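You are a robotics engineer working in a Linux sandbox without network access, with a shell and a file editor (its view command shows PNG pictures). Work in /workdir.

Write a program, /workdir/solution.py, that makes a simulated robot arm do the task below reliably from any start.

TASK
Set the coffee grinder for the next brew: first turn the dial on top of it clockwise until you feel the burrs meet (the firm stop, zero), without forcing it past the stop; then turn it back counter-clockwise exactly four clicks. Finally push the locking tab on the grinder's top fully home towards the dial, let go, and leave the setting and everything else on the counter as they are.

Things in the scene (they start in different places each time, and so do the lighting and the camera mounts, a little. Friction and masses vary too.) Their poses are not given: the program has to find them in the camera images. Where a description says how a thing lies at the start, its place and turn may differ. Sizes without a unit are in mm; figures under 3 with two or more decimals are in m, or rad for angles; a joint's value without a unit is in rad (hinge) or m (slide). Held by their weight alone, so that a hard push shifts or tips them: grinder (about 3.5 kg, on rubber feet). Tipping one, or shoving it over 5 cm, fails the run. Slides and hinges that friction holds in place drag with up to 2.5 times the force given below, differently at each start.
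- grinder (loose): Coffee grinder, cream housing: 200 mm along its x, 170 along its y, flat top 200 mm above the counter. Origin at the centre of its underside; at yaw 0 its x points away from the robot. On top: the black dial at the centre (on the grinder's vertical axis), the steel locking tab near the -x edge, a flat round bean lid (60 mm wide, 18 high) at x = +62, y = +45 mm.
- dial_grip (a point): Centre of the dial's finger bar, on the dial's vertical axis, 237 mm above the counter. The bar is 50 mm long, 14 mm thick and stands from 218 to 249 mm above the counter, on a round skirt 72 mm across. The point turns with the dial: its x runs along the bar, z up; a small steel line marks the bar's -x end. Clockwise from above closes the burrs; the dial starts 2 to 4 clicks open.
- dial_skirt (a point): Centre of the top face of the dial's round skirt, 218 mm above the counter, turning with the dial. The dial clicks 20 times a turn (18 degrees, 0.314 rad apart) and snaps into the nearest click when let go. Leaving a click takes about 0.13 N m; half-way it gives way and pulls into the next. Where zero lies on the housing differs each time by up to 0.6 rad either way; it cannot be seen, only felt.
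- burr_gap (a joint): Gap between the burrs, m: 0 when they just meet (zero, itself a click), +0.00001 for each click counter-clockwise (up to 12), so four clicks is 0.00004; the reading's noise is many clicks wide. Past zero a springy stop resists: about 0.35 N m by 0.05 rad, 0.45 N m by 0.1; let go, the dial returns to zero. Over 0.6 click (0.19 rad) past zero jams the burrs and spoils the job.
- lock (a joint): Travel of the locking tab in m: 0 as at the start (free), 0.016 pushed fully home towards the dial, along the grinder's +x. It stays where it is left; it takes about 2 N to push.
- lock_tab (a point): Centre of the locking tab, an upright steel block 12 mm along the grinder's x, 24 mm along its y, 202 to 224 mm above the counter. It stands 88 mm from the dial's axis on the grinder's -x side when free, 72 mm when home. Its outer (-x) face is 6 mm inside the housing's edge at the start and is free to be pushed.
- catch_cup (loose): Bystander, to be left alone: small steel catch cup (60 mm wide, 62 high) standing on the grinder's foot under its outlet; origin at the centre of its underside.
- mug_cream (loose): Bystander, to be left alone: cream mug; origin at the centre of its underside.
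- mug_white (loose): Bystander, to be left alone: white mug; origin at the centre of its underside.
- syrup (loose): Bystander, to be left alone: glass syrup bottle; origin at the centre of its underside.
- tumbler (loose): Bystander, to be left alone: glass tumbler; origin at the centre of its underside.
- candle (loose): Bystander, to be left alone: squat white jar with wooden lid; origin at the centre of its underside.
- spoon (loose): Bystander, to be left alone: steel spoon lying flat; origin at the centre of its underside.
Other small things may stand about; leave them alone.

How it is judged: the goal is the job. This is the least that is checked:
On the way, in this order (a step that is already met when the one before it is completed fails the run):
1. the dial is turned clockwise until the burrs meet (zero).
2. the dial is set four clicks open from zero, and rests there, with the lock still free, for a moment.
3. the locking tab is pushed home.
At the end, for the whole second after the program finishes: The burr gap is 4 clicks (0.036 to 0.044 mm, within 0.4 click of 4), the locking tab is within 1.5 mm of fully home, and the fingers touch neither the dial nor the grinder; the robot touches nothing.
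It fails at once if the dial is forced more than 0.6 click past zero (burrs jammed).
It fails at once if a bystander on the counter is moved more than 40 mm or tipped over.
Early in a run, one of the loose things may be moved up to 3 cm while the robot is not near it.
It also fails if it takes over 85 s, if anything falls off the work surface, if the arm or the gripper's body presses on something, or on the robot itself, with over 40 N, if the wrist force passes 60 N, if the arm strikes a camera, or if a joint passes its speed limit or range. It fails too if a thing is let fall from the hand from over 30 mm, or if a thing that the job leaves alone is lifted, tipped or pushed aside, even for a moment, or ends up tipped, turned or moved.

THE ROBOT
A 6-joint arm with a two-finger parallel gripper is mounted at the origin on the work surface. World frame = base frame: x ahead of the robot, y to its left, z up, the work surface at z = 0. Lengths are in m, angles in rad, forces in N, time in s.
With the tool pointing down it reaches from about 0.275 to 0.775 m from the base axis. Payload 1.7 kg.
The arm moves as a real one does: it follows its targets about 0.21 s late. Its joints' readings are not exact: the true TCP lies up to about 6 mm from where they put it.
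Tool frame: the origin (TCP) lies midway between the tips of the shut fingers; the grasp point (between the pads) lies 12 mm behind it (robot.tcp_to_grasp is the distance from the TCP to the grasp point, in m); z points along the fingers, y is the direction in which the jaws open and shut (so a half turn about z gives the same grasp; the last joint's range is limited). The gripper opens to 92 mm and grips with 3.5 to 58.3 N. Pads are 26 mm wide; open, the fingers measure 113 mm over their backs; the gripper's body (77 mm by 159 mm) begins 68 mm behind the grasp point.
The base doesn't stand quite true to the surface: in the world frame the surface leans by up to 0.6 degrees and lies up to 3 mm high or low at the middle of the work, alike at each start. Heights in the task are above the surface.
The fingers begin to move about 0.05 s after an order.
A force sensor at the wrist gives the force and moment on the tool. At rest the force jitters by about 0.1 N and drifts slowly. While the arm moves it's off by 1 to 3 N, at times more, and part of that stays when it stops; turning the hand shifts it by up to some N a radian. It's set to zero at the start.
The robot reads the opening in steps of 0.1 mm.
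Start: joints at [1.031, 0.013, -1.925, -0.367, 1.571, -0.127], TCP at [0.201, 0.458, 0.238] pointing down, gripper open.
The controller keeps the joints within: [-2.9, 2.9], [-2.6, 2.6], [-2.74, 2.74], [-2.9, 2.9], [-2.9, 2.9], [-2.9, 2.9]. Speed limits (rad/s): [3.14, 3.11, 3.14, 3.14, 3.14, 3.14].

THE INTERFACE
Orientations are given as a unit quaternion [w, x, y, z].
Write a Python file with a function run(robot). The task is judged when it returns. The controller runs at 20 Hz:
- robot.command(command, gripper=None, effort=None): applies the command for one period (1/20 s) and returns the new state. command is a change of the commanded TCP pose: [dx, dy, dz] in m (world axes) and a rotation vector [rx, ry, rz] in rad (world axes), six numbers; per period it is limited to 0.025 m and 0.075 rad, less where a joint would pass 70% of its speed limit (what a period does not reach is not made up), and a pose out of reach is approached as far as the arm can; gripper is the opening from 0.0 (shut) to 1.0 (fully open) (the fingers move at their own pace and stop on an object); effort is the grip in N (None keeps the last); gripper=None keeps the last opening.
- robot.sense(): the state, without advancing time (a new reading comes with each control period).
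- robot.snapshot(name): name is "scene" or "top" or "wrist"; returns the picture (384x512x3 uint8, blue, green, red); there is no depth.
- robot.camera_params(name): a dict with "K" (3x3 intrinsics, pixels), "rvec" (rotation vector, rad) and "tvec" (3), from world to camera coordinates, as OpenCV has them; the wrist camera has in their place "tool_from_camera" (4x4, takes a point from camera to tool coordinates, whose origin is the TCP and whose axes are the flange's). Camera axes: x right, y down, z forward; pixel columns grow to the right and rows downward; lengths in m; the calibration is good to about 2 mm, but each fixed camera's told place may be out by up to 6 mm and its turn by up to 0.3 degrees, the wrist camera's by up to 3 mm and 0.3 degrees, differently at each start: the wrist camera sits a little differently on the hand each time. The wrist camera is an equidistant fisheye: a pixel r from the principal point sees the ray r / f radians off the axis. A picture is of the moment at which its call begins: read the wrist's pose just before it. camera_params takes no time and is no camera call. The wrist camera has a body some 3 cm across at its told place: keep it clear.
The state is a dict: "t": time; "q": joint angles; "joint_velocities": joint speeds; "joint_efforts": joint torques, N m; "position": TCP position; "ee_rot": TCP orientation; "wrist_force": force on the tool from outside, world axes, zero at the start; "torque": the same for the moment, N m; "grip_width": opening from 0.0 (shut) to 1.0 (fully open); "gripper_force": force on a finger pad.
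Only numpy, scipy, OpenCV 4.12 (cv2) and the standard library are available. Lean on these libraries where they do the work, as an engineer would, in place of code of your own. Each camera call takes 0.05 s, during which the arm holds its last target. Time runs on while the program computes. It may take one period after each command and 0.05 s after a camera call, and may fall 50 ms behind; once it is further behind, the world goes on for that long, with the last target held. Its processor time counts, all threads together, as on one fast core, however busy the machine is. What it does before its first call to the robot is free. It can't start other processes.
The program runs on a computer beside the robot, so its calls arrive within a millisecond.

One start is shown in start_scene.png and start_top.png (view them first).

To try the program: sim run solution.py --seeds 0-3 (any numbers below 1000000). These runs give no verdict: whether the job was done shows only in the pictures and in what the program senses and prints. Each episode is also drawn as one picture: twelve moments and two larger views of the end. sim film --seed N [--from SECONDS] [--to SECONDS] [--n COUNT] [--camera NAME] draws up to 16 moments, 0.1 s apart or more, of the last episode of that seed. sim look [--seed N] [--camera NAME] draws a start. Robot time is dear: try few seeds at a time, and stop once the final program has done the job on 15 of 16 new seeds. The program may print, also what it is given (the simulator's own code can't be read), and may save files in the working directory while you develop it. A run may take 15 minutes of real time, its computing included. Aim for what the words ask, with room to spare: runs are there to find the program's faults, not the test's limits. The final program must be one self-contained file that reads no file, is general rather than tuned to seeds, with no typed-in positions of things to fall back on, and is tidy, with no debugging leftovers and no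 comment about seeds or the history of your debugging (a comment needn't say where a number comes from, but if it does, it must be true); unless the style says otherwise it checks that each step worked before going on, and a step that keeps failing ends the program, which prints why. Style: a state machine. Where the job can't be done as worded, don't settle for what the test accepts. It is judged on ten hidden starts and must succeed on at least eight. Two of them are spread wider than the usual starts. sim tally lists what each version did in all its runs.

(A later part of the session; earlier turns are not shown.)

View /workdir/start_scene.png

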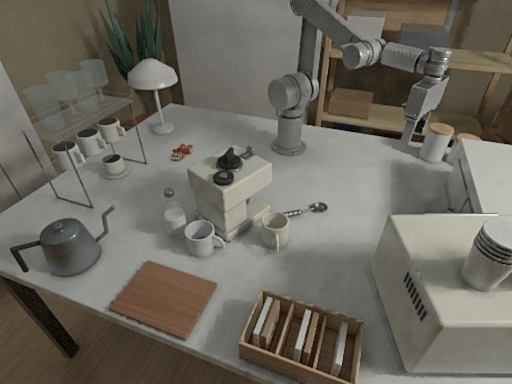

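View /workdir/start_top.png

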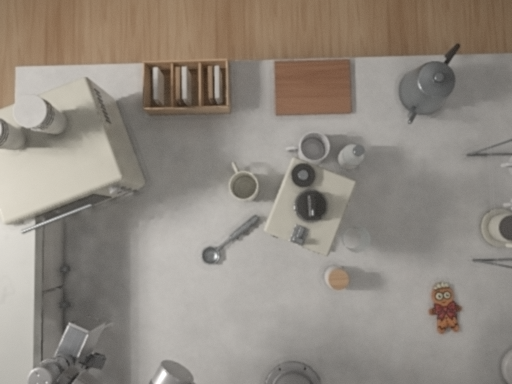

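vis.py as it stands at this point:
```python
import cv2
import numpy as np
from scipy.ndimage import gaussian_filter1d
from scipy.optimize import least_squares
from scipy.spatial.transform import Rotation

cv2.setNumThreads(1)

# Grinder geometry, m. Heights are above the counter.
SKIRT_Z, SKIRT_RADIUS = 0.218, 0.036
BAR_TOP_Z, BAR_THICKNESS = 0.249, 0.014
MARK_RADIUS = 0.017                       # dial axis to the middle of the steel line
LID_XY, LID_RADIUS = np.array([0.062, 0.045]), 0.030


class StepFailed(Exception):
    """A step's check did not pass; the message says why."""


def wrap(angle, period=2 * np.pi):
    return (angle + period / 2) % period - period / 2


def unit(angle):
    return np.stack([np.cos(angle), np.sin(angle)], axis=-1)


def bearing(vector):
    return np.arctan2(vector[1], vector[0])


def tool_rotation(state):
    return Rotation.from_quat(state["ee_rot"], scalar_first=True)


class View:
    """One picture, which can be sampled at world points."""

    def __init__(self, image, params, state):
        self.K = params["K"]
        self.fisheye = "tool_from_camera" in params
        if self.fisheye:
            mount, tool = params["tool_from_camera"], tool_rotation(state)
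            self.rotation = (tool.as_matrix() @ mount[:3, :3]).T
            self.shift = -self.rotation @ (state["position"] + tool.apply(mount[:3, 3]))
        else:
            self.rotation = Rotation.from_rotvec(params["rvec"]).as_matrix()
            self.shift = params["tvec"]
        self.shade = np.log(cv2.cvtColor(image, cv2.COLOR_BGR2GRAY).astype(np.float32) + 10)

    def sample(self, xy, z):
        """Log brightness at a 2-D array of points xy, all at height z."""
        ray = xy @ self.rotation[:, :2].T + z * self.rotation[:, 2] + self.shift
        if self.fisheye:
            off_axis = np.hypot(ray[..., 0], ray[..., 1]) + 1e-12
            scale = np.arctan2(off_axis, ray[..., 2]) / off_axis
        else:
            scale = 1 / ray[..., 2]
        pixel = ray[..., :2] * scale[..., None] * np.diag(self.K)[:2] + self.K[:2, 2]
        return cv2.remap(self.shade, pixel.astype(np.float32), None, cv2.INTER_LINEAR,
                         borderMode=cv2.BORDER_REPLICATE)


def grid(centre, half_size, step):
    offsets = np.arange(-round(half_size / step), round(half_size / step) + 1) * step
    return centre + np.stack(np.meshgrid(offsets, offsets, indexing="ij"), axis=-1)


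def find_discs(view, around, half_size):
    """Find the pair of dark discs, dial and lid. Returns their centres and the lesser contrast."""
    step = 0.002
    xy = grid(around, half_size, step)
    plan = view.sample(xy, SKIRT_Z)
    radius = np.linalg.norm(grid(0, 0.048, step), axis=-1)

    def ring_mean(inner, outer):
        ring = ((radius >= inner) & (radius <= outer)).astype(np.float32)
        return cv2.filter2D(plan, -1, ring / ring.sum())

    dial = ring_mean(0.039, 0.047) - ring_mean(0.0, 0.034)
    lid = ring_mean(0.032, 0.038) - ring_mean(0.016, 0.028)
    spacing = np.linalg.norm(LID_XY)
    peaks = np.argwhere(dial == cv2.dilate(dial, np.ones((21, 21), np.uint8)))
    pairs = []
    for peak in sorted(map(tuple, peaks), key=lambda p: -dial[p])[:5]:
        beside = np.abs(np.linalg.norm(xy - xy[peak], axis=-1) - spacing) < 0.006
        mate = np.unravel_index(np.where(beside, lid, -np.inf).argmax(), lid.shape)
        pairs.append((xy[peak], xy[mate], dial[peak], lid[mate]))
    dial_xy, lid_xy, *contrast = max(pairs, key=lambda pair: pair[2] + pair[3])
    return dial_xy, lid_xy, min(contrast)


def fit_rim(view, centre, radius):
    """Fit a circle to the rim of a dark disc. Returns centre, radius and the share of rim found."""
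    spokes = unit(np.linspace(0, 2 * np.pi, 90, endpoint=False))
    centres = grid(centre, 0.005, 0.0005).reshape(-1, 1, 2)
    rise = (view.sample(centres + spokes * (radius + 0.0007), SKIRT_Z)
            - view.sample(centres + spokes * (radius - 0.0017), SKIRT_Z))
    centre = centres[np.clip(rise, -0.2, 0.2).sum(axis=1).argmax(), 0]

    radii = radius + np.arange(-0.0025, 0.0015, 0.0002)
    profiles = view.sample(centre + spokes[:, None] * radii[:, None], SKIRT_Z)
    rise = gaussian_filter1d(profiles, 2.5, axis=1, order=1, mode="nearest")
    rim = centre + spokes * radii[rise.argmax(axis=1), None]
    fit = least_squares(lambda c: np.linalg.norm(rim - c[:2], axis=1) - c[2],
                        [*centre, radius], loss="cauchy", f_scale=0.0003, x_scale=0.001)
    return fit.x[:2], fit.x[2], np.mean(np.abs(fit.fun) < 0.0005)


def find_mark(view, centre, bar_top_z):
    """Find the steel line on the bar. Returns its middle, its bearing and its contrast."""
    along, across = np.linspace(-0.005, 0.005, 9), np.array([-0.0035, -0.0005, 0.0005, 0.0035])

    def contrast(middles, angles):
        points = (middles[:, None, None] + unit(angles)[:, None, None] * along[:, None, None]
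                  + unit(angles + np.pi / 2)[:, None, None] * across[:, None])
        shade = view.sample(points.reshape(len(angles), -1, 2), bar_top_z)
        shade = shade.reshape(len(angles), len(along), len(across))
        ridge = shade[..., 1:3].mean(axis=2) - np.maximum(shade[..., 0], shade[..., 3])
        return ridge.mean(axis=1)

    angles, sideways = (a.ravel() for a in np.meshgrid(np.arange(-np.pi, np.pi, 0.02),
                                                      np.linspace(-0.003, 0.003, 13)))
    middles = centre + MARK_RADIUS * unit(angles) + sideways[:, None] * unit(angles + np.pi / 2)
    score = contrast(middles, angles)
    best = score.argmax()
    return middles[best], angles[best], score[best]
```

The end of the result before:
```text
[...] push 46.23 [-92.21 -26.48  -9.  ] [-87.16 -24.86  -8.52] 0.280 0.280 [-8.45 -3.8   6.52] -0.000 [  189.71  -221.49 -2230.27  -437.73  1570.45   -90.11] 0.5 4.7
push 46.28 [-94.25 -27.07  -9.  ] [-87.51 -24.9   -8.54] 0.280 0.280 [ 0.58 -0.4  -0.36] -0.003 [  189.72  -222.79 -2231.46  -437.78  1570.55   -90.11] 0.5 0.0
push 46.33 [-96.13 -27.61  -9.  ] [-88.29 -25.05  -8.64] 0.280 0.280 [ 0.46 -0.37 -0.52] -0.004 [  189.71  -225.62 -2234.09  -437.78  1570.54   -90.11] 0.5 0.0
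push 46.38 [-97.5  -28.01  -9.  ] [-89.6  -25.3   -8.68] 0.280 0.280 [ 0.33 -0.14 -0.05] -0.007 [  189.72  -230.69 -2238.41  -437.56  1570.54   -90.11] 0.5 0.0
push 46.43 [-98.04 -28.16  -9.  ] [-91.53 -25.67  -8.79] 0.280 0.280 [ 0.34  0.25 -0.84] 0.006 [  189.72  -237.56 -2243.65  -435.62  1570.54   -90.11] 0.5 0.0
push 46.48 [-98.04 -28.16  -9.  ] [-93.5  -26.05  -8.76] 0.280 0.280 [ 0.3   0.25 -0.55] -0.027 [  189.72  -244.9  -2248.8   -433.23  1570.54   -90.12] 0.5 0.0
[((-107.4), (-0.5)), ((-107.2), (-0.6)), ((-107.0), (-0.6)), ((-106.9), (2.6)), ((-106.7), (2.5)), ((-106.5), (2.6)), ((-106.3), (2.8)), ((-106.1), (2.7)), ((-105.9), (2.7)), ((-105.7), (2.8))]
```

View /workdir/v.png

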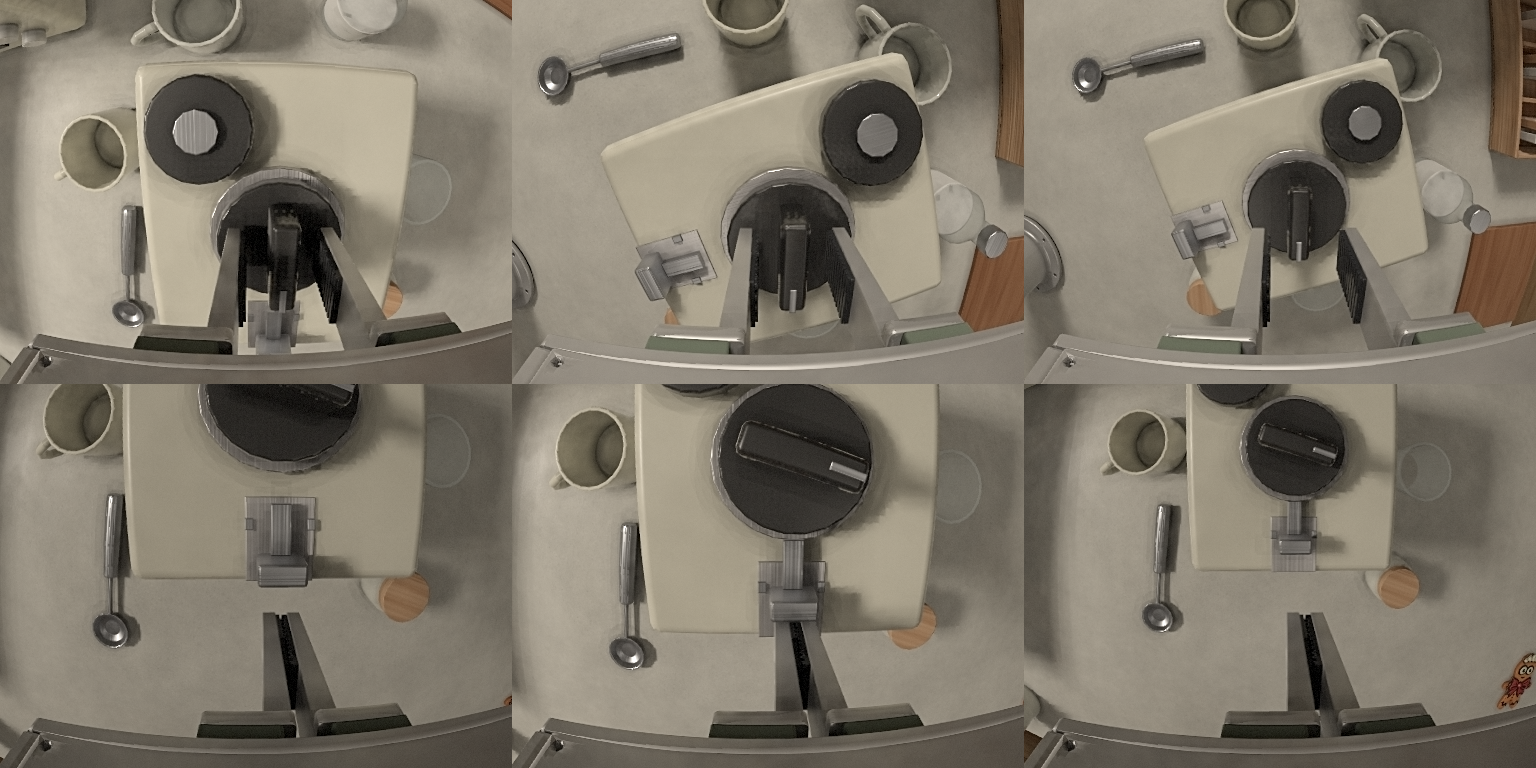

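```bash
cd /workdir; cat > solution.py <<'E'
"""Set a coffee grinder: dial to zero, four clicks open, locking tab home.

A state machine. The overhead camera finds the grinder, the wrist camera centres the hand on
the dial, and the wrist's force sensor finds the dial's height, its stop and the tab's stop.
Units are m, rad, N and s. The tool points down throughout, so a pose is a position and a yaw.
"""
from collections import Counter
from enum import Enum, auto

import cv2
import numpy as np
from scipy.ndimage import gaussian_filter1d
from scipy.optimize import least_squares
from scipy.spatial.transform import Rotation

cv2.setNumThreads(1)

# The grinder. Heights are above the counter, places are in the grinder's frame.
SKIRT_Z = 0.218
SKIRT_RIM = 0.0355                  # radius of the skirt's rim as the camera sees it
BAR_HEIGHT, BAR_THICKNESS = 0.031, 0.014
MARK_RADIUS = 0.017                 # from the dial's axis to the middle of the steel line
LID_XY, LID_RIM, LID_DROP = np.array([0.062, 0.045]), 0.0295, 0.005
TAB_FACE_FREE, TAB_FACE_HOME = -0.094, -0.078
CLICK, CLICKS_WANTED = 2 * np.pi / 20, 4

# The robot.
PERIOD = 0.05
FULL_OPENING, PAD_HALF_WIDTH = 0.092, 0.013
WORKSPACE_CENTRE, WORKSPACE_HALF_SIZE = np.array([0.5, 0.0]), 0.4

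# Heights of the fingertips over the skirt.
TRAVEL_HEIGHT, SURVEY_HEIGHT, GRIP_HEIGHT, PUSH_HEIGHT = 0.105, 0.050, 0.006, -0.009

# Handling.
STRADDLE_OPENING, GRIP_FORCE = 0.036, 22.0
TOUCH_FORCE, BUMP_FORCE = 2.5, 12.0
REGRIP_LOAD = 7.0                   # side load on the dial at which the grip is renewed
STOP_TORQUE = 0.25                  # between a click's 0.13 N m and the stop's 0.35
STOP_WINDUP = 0.05                  # how far the hand is past zero at that torque
TAB_STOP_RISE, TAB_FORCE_LIMIT = 2.5, 9.0
MAX_ATTEMPTS, TIME_LIMIT = 3, 80.0


class StepFailed(Exception):
    """A step's check did not pass; the message says why."""


def require(condition, reason):
    if not condition:
        raise StepFailed(reason)


def wrap(angle, period=2 * np.pi):
    return (angle + period / 2) % period - period / 2


def unit(angle):
    return np.stack([np.cos(angle), np.sin(angle)], axis=-1)


def bearing(vector):
    return np.arctan2(vector[1], vector[0])


def tool_rotation(state):
    return Rotation.from_quat(state["ee_rot"], scalar_first=True)


# ---------------------------------------------------------------------------------- vision

class View:
    """A picture from the named camera, which can be sampled at world points."""

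    def __init__(self, robot, name):
        params, state = robot.camera_params(name), robot.sense()
        grey = cv2.cvtColor(robot.snapshot(name), cv2.COLOR_BGR2GRAY)
        self.shade = np.log(grey.astype(np.float32) + 10)
        self.K = params["K"]
        self.fisheye = name == "wrist"
        if self.fisheye:
            mount, tool = params["tool_from_camera"], tool_rotation(state)
            self.rotation = (tool.as_matrix() @ mount[:3, :3]).T
            self.origin = state["position"] + tool.apply(mount[:3, 3])
        else:
            self.rotation = Rotation.from_rotvec(params["rvec"]).as_matrix()
            self.origin = -self.rotation.T @ params["tvec"]

    def sample(self, xy, z):
        """Log brightness at a 2-D array of points xy, all at height z."""
        ray = xy @ self.rotation[:, :2].T + self.rotation @ ([0, 0, z] - self.origin)
        if self.fisheye:
            off_axis = np.hypot(ray[..., 0], ray[..., 1]) + 1e-12
            scale = np.arctan2(off_axis, ray[..., 2]) / off_axis
        else:
            scale = 1 / ray[..., 2]
        pixel = ray[..., :2] * scale[..., None] * np.diag(self.K)[:2] + self.K[:2, 2]
        return cv2.remap(self.shade, pixel.astype(np.float32), None, cv2.INTER_LINEAR,
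                         borderMode=cv2.BORDER_REPLICATE)


def grid(centre, half_size, step):
    offsets = np.arange(-round(half_size / step), round(half_size / step) + 1) * step
    return centre + np.stack(np.meshgrid(offsets, offsets, indexing="ij"), axis=-1)


def find_discs(view, around, half_size):
    """Search a square for the grinder's two dark discs. Returns the dial's and lid's centres."""
    step = 0.002
    xy = grid(around, half_size, step)
    plan = view.sample(xy, SKIRT_Z)
    radius = np.linalg.norm(grid(0, 0.048, step), axis=-1)

    def ring_mean(inner, outer):
        ring = ((radius >= inner) & (radius <= outer)).astype(np.float32)
        return cv2.filter2D(plan, -1, ring / ring.sum())

    dial = ring_mean(0.039, 0.047) - ring_mean(0.0, 0.034)
    lid = ring_mean(0.032, 0.038) - ring_mean(0.016, 0.028)
    peaks = np.argwhere(dial == cv2.dilate(dial, np.ones((21, 21), np.uint8)))
    pairs = []
    for peak in sorted(map(tuple, peaks), key=lambda p: -dial[p])[:5]:
        beside = np.abs(np.linalg.norm(xy - xy[peak], axis=-1) - np.linalg.norm(LID_XY)) < 0.006
        mate = np.unravel_index(np.where(beside, lid, -np.inf).argmax(), lid.shape)
        pairs.append((xy[peak], xy[mate], dial[peak], lid[mate]))
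    dial_xy, lid_xy, *contrasts = max(pairs, key=lambda pair: pair[2] + pair[3])
    require(min(contrasts) > 0.25, "the dial and the bean lid are not in the picture")
    return dial_xy, lid_xy


def fit_rim(view, near, radius, z):
    """Fit a circle to a dark disc's rim. Returns its centre and radius."""
    spokes = unit(np.linspace(0, 2 * np.pi, 90, endpoint=False))
    centres = grid(near, 0.007, 0.0005).reshape(-1, 1, 2)
    rise = (view.sample(centres + spokes * (radius + 0.0012), z)
            - view.sample(centres + spokes * (radius - 0.0012), z))
    centre = centres[np.clip(rise, -0.2, 0.2).sum(axis=1).argmax(), 0]

    radii = radius + np.linspace(-0.002, 0.002, 21)
    profiles = view.sample(centre + spokes[:, None] * radii[:, None], z)
    rise = gaussian_filter1d(profiles, 2.5, axis=1, order=1, mode="nearest")
    rim = centre + spokes * radii[rise.argmax(axis=1), None]
    fit = least_squares(lambda c: np.linalg.norm(rim - c[:2], axis=1) - c[2],
                        [*centre, radius], loss="cauchy", f_scale=0.0003, x_scale=0.001)
    require(np.mean(np.abs(fit.fun) < 0.0005) > 0.45, "a disc's rim is not clear in the picture")
    return fit.x[:2], fit.x[2]


def find_mark(view, centre, z):
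    """Bearing, from the dial's axis, of the steel line on top of the bar."""
    angle, sideways, along, across = np.meshgrid(
        np.arange(-np.pi, np.pi, 0.02), np.linspace(-0.002, 0.002, 9),
        MARK_RADIUS + np.linspace(-0.005, 0.005, 9), [-0.003, -0.0005, 0.0005, 0.003],
        indexing="ij", sparse=True)
    points = (centre + along[..., None] * unit(angle)
              + (sideways + across)[..., None] * unit(angle + np.pi / 2))
    shade = view.sample(points.reshape(angle.size, -1, 2), z).reshape(points.shape[:-1])
    ridge = shade[..., 1:3].mean(axis=-1) - np.maximum(shade[..., 0], shade[..., 3])
    contrast = ridge.mean(axis=-1).max(axis=-1)
    return angle.ravel()[contrast.argmax()]


# ---------------------------------------------------------------------------------- motion

class Arm:
    """Keeps track of the commanded pose and of the force sensor's zero."""

    def __init__(self, robot):
        self.robot = robot
        self.state = robot.sense()
        self.target, self.target_yaw = self.position.copy(), self.yaw
        self.bias = np.zeros(6)

    @property
    def position(self):
        return self.state["position"]

    @property
    def yaw(self):
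        return bearing(tool_rotation(self.state).apply([1, 0, 0]))

    @property
    def opening(self):
        return self.state["grip_width"] * FULL_OPENING

    @property
    def wrench(self):
        """Force and moment on the tool since the last tare."""
        return np.r_[self.state["wrist_force"], self.state["torque"]] - self.bias

    def step(self, shift=(0.0, 0.0, 0.0), turn=0.0, **gripper):
        self.state = self.robot.command(np.r_[shift, 0, 0, turn], **gripper)
        self.target = self.target + shift
        self.target_yaw += turn

    def hold(self, seconds):
        """Keep still. Returns the mean wrench."""
        readings = []
        for _ in range(round(seconds / PERIOD)):
            self.step()
            readings.append(self.wrench)
        return np.mean(readings, axis=0)

    def tare(self):
        self.bias = self.bias + self.hold(0.3)

    def set_jaws(self, opening, wait=0.0, force=GRIP_FORCE):
        self.step(gripper=opening / FULL_OPENING, effort=force)
        if wait:
            self.hold(wait)

    def move(self, xy, z, yaw=None, speed=0.25, settle=0.5, guarded=False):
        """A smooth straight move. A guarded one fails if the hand bumps into something."""
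        shift = np.r_[xy, z] - self.target
        turn = 0.0 if yaw is None else yaw - self.target_yaw
        seconds = 1.5 * max(np.linalg.norm(shift) / speed, abs(turn) / 0.95, 0.2)
        phase = np.linspace(0, 1, int(seconds / PERIOD) + 2)
        before = self.wrench[:3]
        for share in np.r_[np.diff(phase ** 2 * (3 - 2 * phase)), np.zeros(round(settle / PERIOD))]:
            self.step(shift * share, turn * share)
            require(not guarded or np.linalg.norm(self.wrench[:3] - before) < BUMP_FORCE,
                    "the hand bumped into something")

    def rise_to(self, z, settle=0.0):
        self.move(self.target[:2], max(z, self.target[2]), speed=0.15, settle=settle)


# ---------------------------------------------------------------------------------- the job

class State(Enum):
    LOCATE = auto()
    APPROACH = auto()
    SURVEY = auto()
    GRASP = auto()
    FIND_ZERO = auto()
    COUNT_CLICKS = auto()
    CHECK_SETTING = auto()
    LOCK = auto()
    DONE = auto()
    GAVE_UP = auto()


class GrinderJob:
    """One method per state. Each raises StepFailed if its check does not pass."""

    def __init__(self, robot):
        self.robot, self.arm = robot, Arm(robot)
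        self.skirt_z = SKIRT_Z
        self.dial_xy = self.grinder_yaw = self.bar_yaw = self.zero_yaw = None
        self.failures = Counter()

    def run(self):
        transitions = {  # state: (action, next on success, next on failure)
            State.LOCATE: (self.locate, State.APPROACH, State.LOCATE),
            State.APPROACH: (self.approach, State.SURVEY, State.APPROACH),
            State.SURVEY: (self.survey, State.GRASP, State.APPROACH),
            State.GRASP: (self.grasp, State.FIND_ZERO, State.APPROACH),
            State.FIND_ZERO: (self.find_zero, State.COUNT_CLICKS, State.APPROACH),
            State.COUNT_CLICKS: (self.count_clicks, State.CHECK_SETTING, State.APPROACH),
            State.CHECK_SETTING: (self.check_setting, State.LOCK, State.APPROACH),
            State.LOCK: (self.lock, State.DONE, State.LOCK),
        }
        state = State.LOCATE
        while state in transitions:
            action, on_success, on_failure = transitions[state]
            try:
                self.report(state, action())
                state = on_success
            except StepFailed as reason:
                self.report(state, f"failed: {reason}")
                self.failures[state] += 1
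                self.withdraw()
                if self.failures[state] < MAX_ATTEMPTS and self.arm.state["t"] < TIME_LIMIT:
                    state = on_failure
                else:
                    state = State.GAVE_UP
                    self.report(state, f"out of attempts or time: {reason}")

    def report(self, state, text):
        print(f"{self.robot.sense()['t']:5.1f} s  {state.name}: {text}")

    def withdraw(self):
        """Let go of whatever is held and lift the hand clear."""
        if BAR_THICKNESS / 2 < self.arm.opening < STRADDLE_OPENING:
            self.arm.set_jaws(STRADDLE_OPENING, wait=0.4)
        self.arm.rise_to(self.skirt_z + TRAVEL_HEIGHT, settle=0.5)

    def locate(self):
        """Find the grinder from overhead."""
        view = View(self.robot, "top")
        self.dial_xy, lid_xy = find_discs(view, WORKSPACE_CENTRE, WORKSPACE_HALF_SIZE)
        self.grinder_yaw = wrap(bearing(lid_xy - self.dial_xy) - bearing(LID_XY))
        return f"dial at {self.dial_xy.round(3)}"

    def approach(self):
        """Hover over the grinder and find it afresh, since it may have been moved."""
        arm = self.arm
        arm.set_jaws(FULL_OPENING)
        arm.rise_to(SKIRT_Z + TRAVEL_HEIGHT)
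        facing_lid = wrap(self.grinder_yaw + bearing(LID_XY) - bearing(self.dial_xy))
        yaw = bearing(self.dial_xy) + np.clip(facing_lid, -2.0, 2.0) + self.retry_turn()
        arm.move(self.dial_xy, SKIRT_Z + TRAVEL_HEIGHT, yaw)
        view = View(self.robot, "wrist")
        dial_xy, lid_xy = find_discs(view, self.dial_xy, 0.14)
        dial_xy, radius = fit_rim(view, dial_xy, SKIRT_RIM, SKIRT_Z)
        self.skirt_z = SKIRT_Z + (view.origin[2] - SKIRT_Z) * (1 - SKIRT_RIM / radius)
        self.dial_xy, _ = fit_rim(view, dial_xy, SKIRT_RIM, self.skirt_z)
        lid_xy, _ = fit_rim(view, lid_xy, LID_RIM, self.skirt_z - LID_DROP)
        self.grinder_yaw = wrap(bearing(lid_xy - self.dial_xy) - bearing(LID_XY))
        return f"grinder's yaw {self.grinder_yaw:.2f}, skirt at height {self.skirt_z:.4f}"

    def retry_turn(self):
        """A little extra yaw after each failure, so that a retry sees different glare and shade."""
        return 0.4 * np.sin(2.0 * sum(self.failures.values()))

    def survey(self):
        """Measure the dial's axis and its bar from three sides.

        The error in the camera's told mount turns with the hand, so it can be solved for.
        """
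        arm = self.arm
        design, centres, marks = [], [], []
        for turn in (1.3, 0.3, -0.7):
            yaw = bearing(self.dial_xy) + turn + self.retry_turn()
            arm.move(self.dial_xy, self.skirt_z + SURVEY_HEIGHT, yaw, speed=0.1, guarded=True)
            view = View(self.robot, "wrist")
            near = centres[-1] if centres else self.dial_xy
            centre, _ = fit_rim(view, near, SKIRT_RIM, self.skirt_z)
            design.append(np.c_[np.eye(2), tool_rotation(arm.state).as_matrix()[:2, :2]])
            centres.append(centre)
            marks.append(find_mark(view, centre, self.skirt_z + BAR_HEIGHT))

        design, centres = np.vstack(design), np.hstack(centres)
        solution = np.linalg.lstsq(design, centres, rcond=None)[0]
        misfit = np.abs(design @ solution - centres).max()
        require(misfit < 0.0005, "the views disagree on the dial's centre")
        differences = wrap(np.subtract.outer(marks, marks))
        best = np.abs(differences).sum(axis=0).argmin()
        agreeing = differences[np.abs(differences[:, best]) < 0.15, best]
        require(len(agreeing) >= 2, "the views disagree on the bar's direction")
        self.dial_xy, self.bar_yaw = solution[:2], marks[best] + agreeing.mean()
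        return (f"axis at {self.dial_xy.round(4)} (misfit {misfit * 1000:.2f} mm), "
                f"bar's direction agreed by {len(agreeing)} views")

    def grasp(self):
        """Straddle the bar, touch the skirt to learn its height, lift a little and grip."""
        arm = self.arm
        mid_range = bearing(self.dial_xy) + CLICK   # leaves the last joint room both ways
        yaw = mid_range + wrap(self.bar_yaw - mid_range, np.pi)
        arm.move(self.dial_xy, self.skirt_z + SURVEY_HEIGHT, yaw, settle=0.1)
        arm.set_jaws(STRADDLE_OPENING, wait=0.3)
        arm.move(self.dial_xy, self.skirt_z + 0.010, speed=0.05, guarded=True)
        arm.tare()
        while arm.wrench[2] < TOUCH_FORCE:
            require(arm.position[2] > self.skirt_z - 0.010, "the fingers did not find the skirt")
            arm.step([0, 0, -0.006 * PERIOD])
        self.skirt_z = arm.position[2]
        arm.step([0, 0, 0.004])
        arm.move(self.dial_xy, self.skirt_z + GRIP_HEIGHT)
        self.grip_bar()
        return f"skirt touched at height {self.skirt_z:.4f}, holding {arm.opening * 1000:.1f} mm"

    def grip_bar(self):
        self.arm.tare()
        self.arm.set_jaws(0.0, wait=0.5, force=8.0)
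        self.arm.set_jaws(0.0, wait=0.2)
        require(abs(self.arm.opening - BAR_THICKNESS) < 0.002, "the bar is not between the fingers")

    def turn_dial(self, turn):
        """Turn the dial for one period. Returns the torque with which it resists."""
        arm = self.arm
        arm.step(turn=turn)
        require(abs(arm.opening - BAR_THICKNESS) < 0.003, "the bar slipped in the fingers")
        require(np.linalg.norm(arm.wrench[:2]) < 3 * REGRIP_LOAD, "the dial binds sideways")
        return -np.sign(turn) * arm.wrench[5]

    def find_zero(self):
        """Turn clockwise until the torque passes what a click takes and stays there."""
        arm = self.arm
        start = arm.target_yaw
        while True:
            require(start - arm.target_yaw < 5.5 * CLICK, "no stop was felt")
            if self.turn_dial(-0.13 * PERIOD) > STOP_TORQUE:
                arm.step(turn=wrap(arm.yaw - arm.target_yaw))   # cancel the turn still to come
                torque = arm.hold(0.3)[5]
                if torque > 0.8 * STOP_TORQUE:
                    break
        self.zero_yaw = arm.target_yaw + STOP_WINDUP
        arm.move(arm.target[:2], arm.target[2], self.zero_yaw, settle=0.3)
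        arm.set_jaws(STRADDLE_OPENING, wait=0.4)
        return f"stop held {torque:.2f} N m, {(start - self.zero_yaw) / CLICK:.2f} clicks from the start"

    def count_clicks(self):
        """Turn counter-clockwise from zero, counting each click's resisting and pulling in."""
        arm = self.arm
        self.grip_bar()
        periods = round(CLICKS_WANTED * CLICK / (0.25 * PERIOD))
        torques = [self.turn_dial(CLICKS_WANTED * CLICK / periods) for _ in range(periods)]
        arm.hold(0.5)
        arm.set_jaws(STRADDLE_OPENING, wait=0.5)
        swing = gaussian_filter1d(np.array(torques) - np.mean(torques), 1.0)
        resisting = swing[np.abs(swing) > 0.04] > 0
        felt = np.count_nonzero(resisting[:-1] & ~resisting[1:])
        require(felt == CLICKS_WANTED, f"felt {felt} clicks")
        return f"felt {felt} clicks"

    def check_setting(self):
        """See where the dial has come to rest."""
        self.arm.rise_to(self.skirt_z + SURVEY_HEIGHT)
        self.arm.set_jaws(FULL_OPENING, wait=0.6)
        view = View(self.robot, "wrist")
        centre, _ = fit_rim(view, self.dial_xy, SKIRT_RIM, self.skirt_z)
        mark = find_mark(view, centre, self.skirt_z + BAR_HEIGHT)
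        clicks = (mark - self.zero_yaw) % np.pi / CLICK
        require(abs(clicks - CLICKS_WANTED) < 0.5, f"the dial rests {clicks:.2f} clicks open")
        return f"the dial rests {clicks:.2f} clicks open"

    def lock(self):
        """Push the tab with the edge of the shut fingers until it meets its stop."""
        arm = self.arm
        forward = unit(self.grinder_yaw)
        free, home = TAB_FACE_FREE - PAD_HALF_WIDTH, TAB_FACE_HOME - PAD_HALF_WIDTH
        start = self.dial_xy + (free - 0.008) * forward
        yaw = bearing(start) + wrap(self.grinder_yaw - bearing(start), np.pi)
        arm.move(start, self.skirt_z + SURVEY_HEIGHT, yaw, speed=0.15, settle=0.0)
        arm.set_jaws(0.0, wait=0.3)
        arm.move(start, self.skirt_z + PUSH_HEIGHT, speed=0.06, guarded=True)
        arm.tare()

        def remaining():
            return home - (arm.position[:2] - self.dial_xy) @ forward

        def push(speed):
            arm.step(np.r_[forward * speed * PERIOD, 0])
            return -arm.wrench[:2] @ forward

        forces = [0.0]
        while remaining() > 0.003 and forces[-1] < TAB_FORCE_LIMIT:
            forces.append(push(0.006))
        drag, force = np.median(forces[-15:]), forces[-1]
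        while remaining() > -0.003 and force < min(drag + TAB_STOP_RISE, TAB_FORCE_LIMIT):
            force = push(0.0015)
        short = remaining()
        arm.step(np.r_[-0.005 * forward, 0])
        arm.move(arm.target[:2] - 0.005 * forward, arm.target[2], settle=0.2)
        require(abs(short) < 0.002, f"the push ended {short * 1000:.1f} mm short of home")
        self.withdraw()
        return f"slid at {drag:.1f} N, firm stop {short * 1000:.1f} mm from the expected place"


def run(robot):
    GrinderJob(robot).run()
E
cat > devtail.py <<'E'

import pickle
_run=run
class Proxy:
    def __init__(s,r): s.r=r; s.log=[]; s.ims=[]
    def command(s,c,**k):
        st=s.r.command(c,**k); s.log.append((np.array(c),st)); return st
    def sense(s): return s.r.sense()
    def camera_params(s,n): return s.r.camera_params(n)
    def snapshot(s,n):
        st=s.r.sense(); im=s.r.snapshot(n); s.ims.append((n,st,im,s.r.camera_params(n))); return im
def run(robot):
    p=Proxy(robot); j=GrinderJob(p); j.run(); p.snapshot('wrist')
    pickle.dump(dict(log=p.log,ims=p.ims,c=j.dial_xy,gy=j.grinder_yaw,z=j.skirt_z,zero=j.zero_yaw),open('d/r_%.3f_%.3f.pkl'%tuple(j.dial_xy),'wb'))
E
cat solution.py devtail.py > dev.py; sim run dev.py --seeds 1-4
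```

```text
seed 1: ran (50.48 s, 0.23 s of it while the program computed)
  peaks (forces smoothed over 0.04 s; joint_speed as a share of its limit): {'wrist_N': 8.83, 'joint_speed': 0.29}
  printed:
      0.2 s  LOCATE: dial at [0.516 0.03 ]
      5.0 s  APPROACH: grinder's yaw 0.40, skirt at height 0.2184
     10.7 s  SURVEY: axis at [0.5235 0.0251] (misfit 0.09 mm), bar's direction agreed by 3 views
     19.7 s  GRASP: skirt touched at height 0.2203, holding 13.9 mm
     29.1 s  FIND_ZERO: stop held 0.35 N m, 3.02 clicks from the start
     36.3 s  COUNT_CLICKS: felt 4 clicks
     37.4 s  CHECK_SETTING: the dial rests 3.96 clicks open
     49.1 s  LOCK: slid at 3.2 N, firm stop -0.2 mm from the expected place
seed 2: ran (51.15 s, 0.2 s of it while the program computed)
  peaks (forces smoothed over 0.04 s; joint_speed as a share of its limit): {'wrist_N': 13.12, 'joint_speed': 0.3}
  printed:
      0.2 s  LOCATE: dial at [0.578 0.088]
      5.0 s  APPROACH: grinder's yaw 0.08, skirt at height 0.2169
     11.0 s  SURVEY: axis at [0.5748 0.0915] (misfit 0.03 mm), bar's direction agreed by 3 views
     19.6 s  GRASP: skirt touched at height 0.2204, holding 14.0 mm
     29.1 s  FIND_ZERO: stop held 0.30 N m, 3.09 clicks from the start
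     36.4 s  COUNT_CLICKS: felt 4 clicks
     37.5 s  CHECK_SETTING: the dial rests 4.06 clicks open
     49.8 s  LOCK: slid at 2.9 N, firm stop -0.2 mm from the expected place
seed 3: ran (50.96 s, 0.26 s of it while the program computed)
  peaks (forces smoothed over 0.04 s; joint_speed as a share of its limit): {'wrist_N': 8.21, 'joint_speed': 0.29}
  printed:
      0.2 s  LOCATE: dial at [ 0.532 -0.142]
      6.0 s  APPROACH: grinder's yaw 0.08, skirt at height 0.2201
     11.7 s  SURVEY: axis at [ 0.5331 -0.134 ] (misfit 0.01 mm), bar's direction agreed by 3 views
     20.4 s  GRASP: skirt touched at height 0.2216, holding 14.2 mm
     30.0 s  FIND_ZERO: stop held 0.33 N m, 3.13 clicks from the start
     37.2 s  COUNT_CLICKS: felt 4 clicks
     38.3 s  CHECK_SETTING: the dial rests 3.76 clicks open
     49.6 s  LOCK: slid at 2.4 N, firm stop -0.1 mm from the expected place
seed 4: ran (49.46 s, 0.21 s of it while the program computed)
  peaks (forces smoothed over 0.04 s; joint_speed as a share of its limit): {'wrist_N': 11.26, 'joint_speed': 0.29}
  printed:
      0.2 s  LOCATE: dial at [ 0.508 -0.02 ]
      5.2 s  APPROACH: grinder's yaw 0.31, skirt at height 0.2160
     11.0 s  SURVEY: axis at [ 0.515  -0.0159] (misfit 0.08 mm), bar's direction agreed by 3 views
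     19.3 s  GRASP: skirt touched at height 0.2205, holding 14.2 mm
     28.3 s  FIND_ZERO: stop held 0.34 N m, 2.88 clicks from the start
     35.5 s  COUNT_CLICKS: felt 4 clicks
     36.7 s  CHECK_SETTING: the dial rests 4.05 clicks open
     48.1 s  LOCK: slid at 1.6 N, firm stop -0.0 mm from the expected place
seed 1 drawn, picture: /workdir/pics/film_17_1.png
seed 2 drawn, picture: /workdir/pics/film_17_2.png
seed 3 drawn, picture: /workdir/pics/film_17_3.png
seed 4 drawn, picture: /workdir/pics/film_17_4.png
4 run
```

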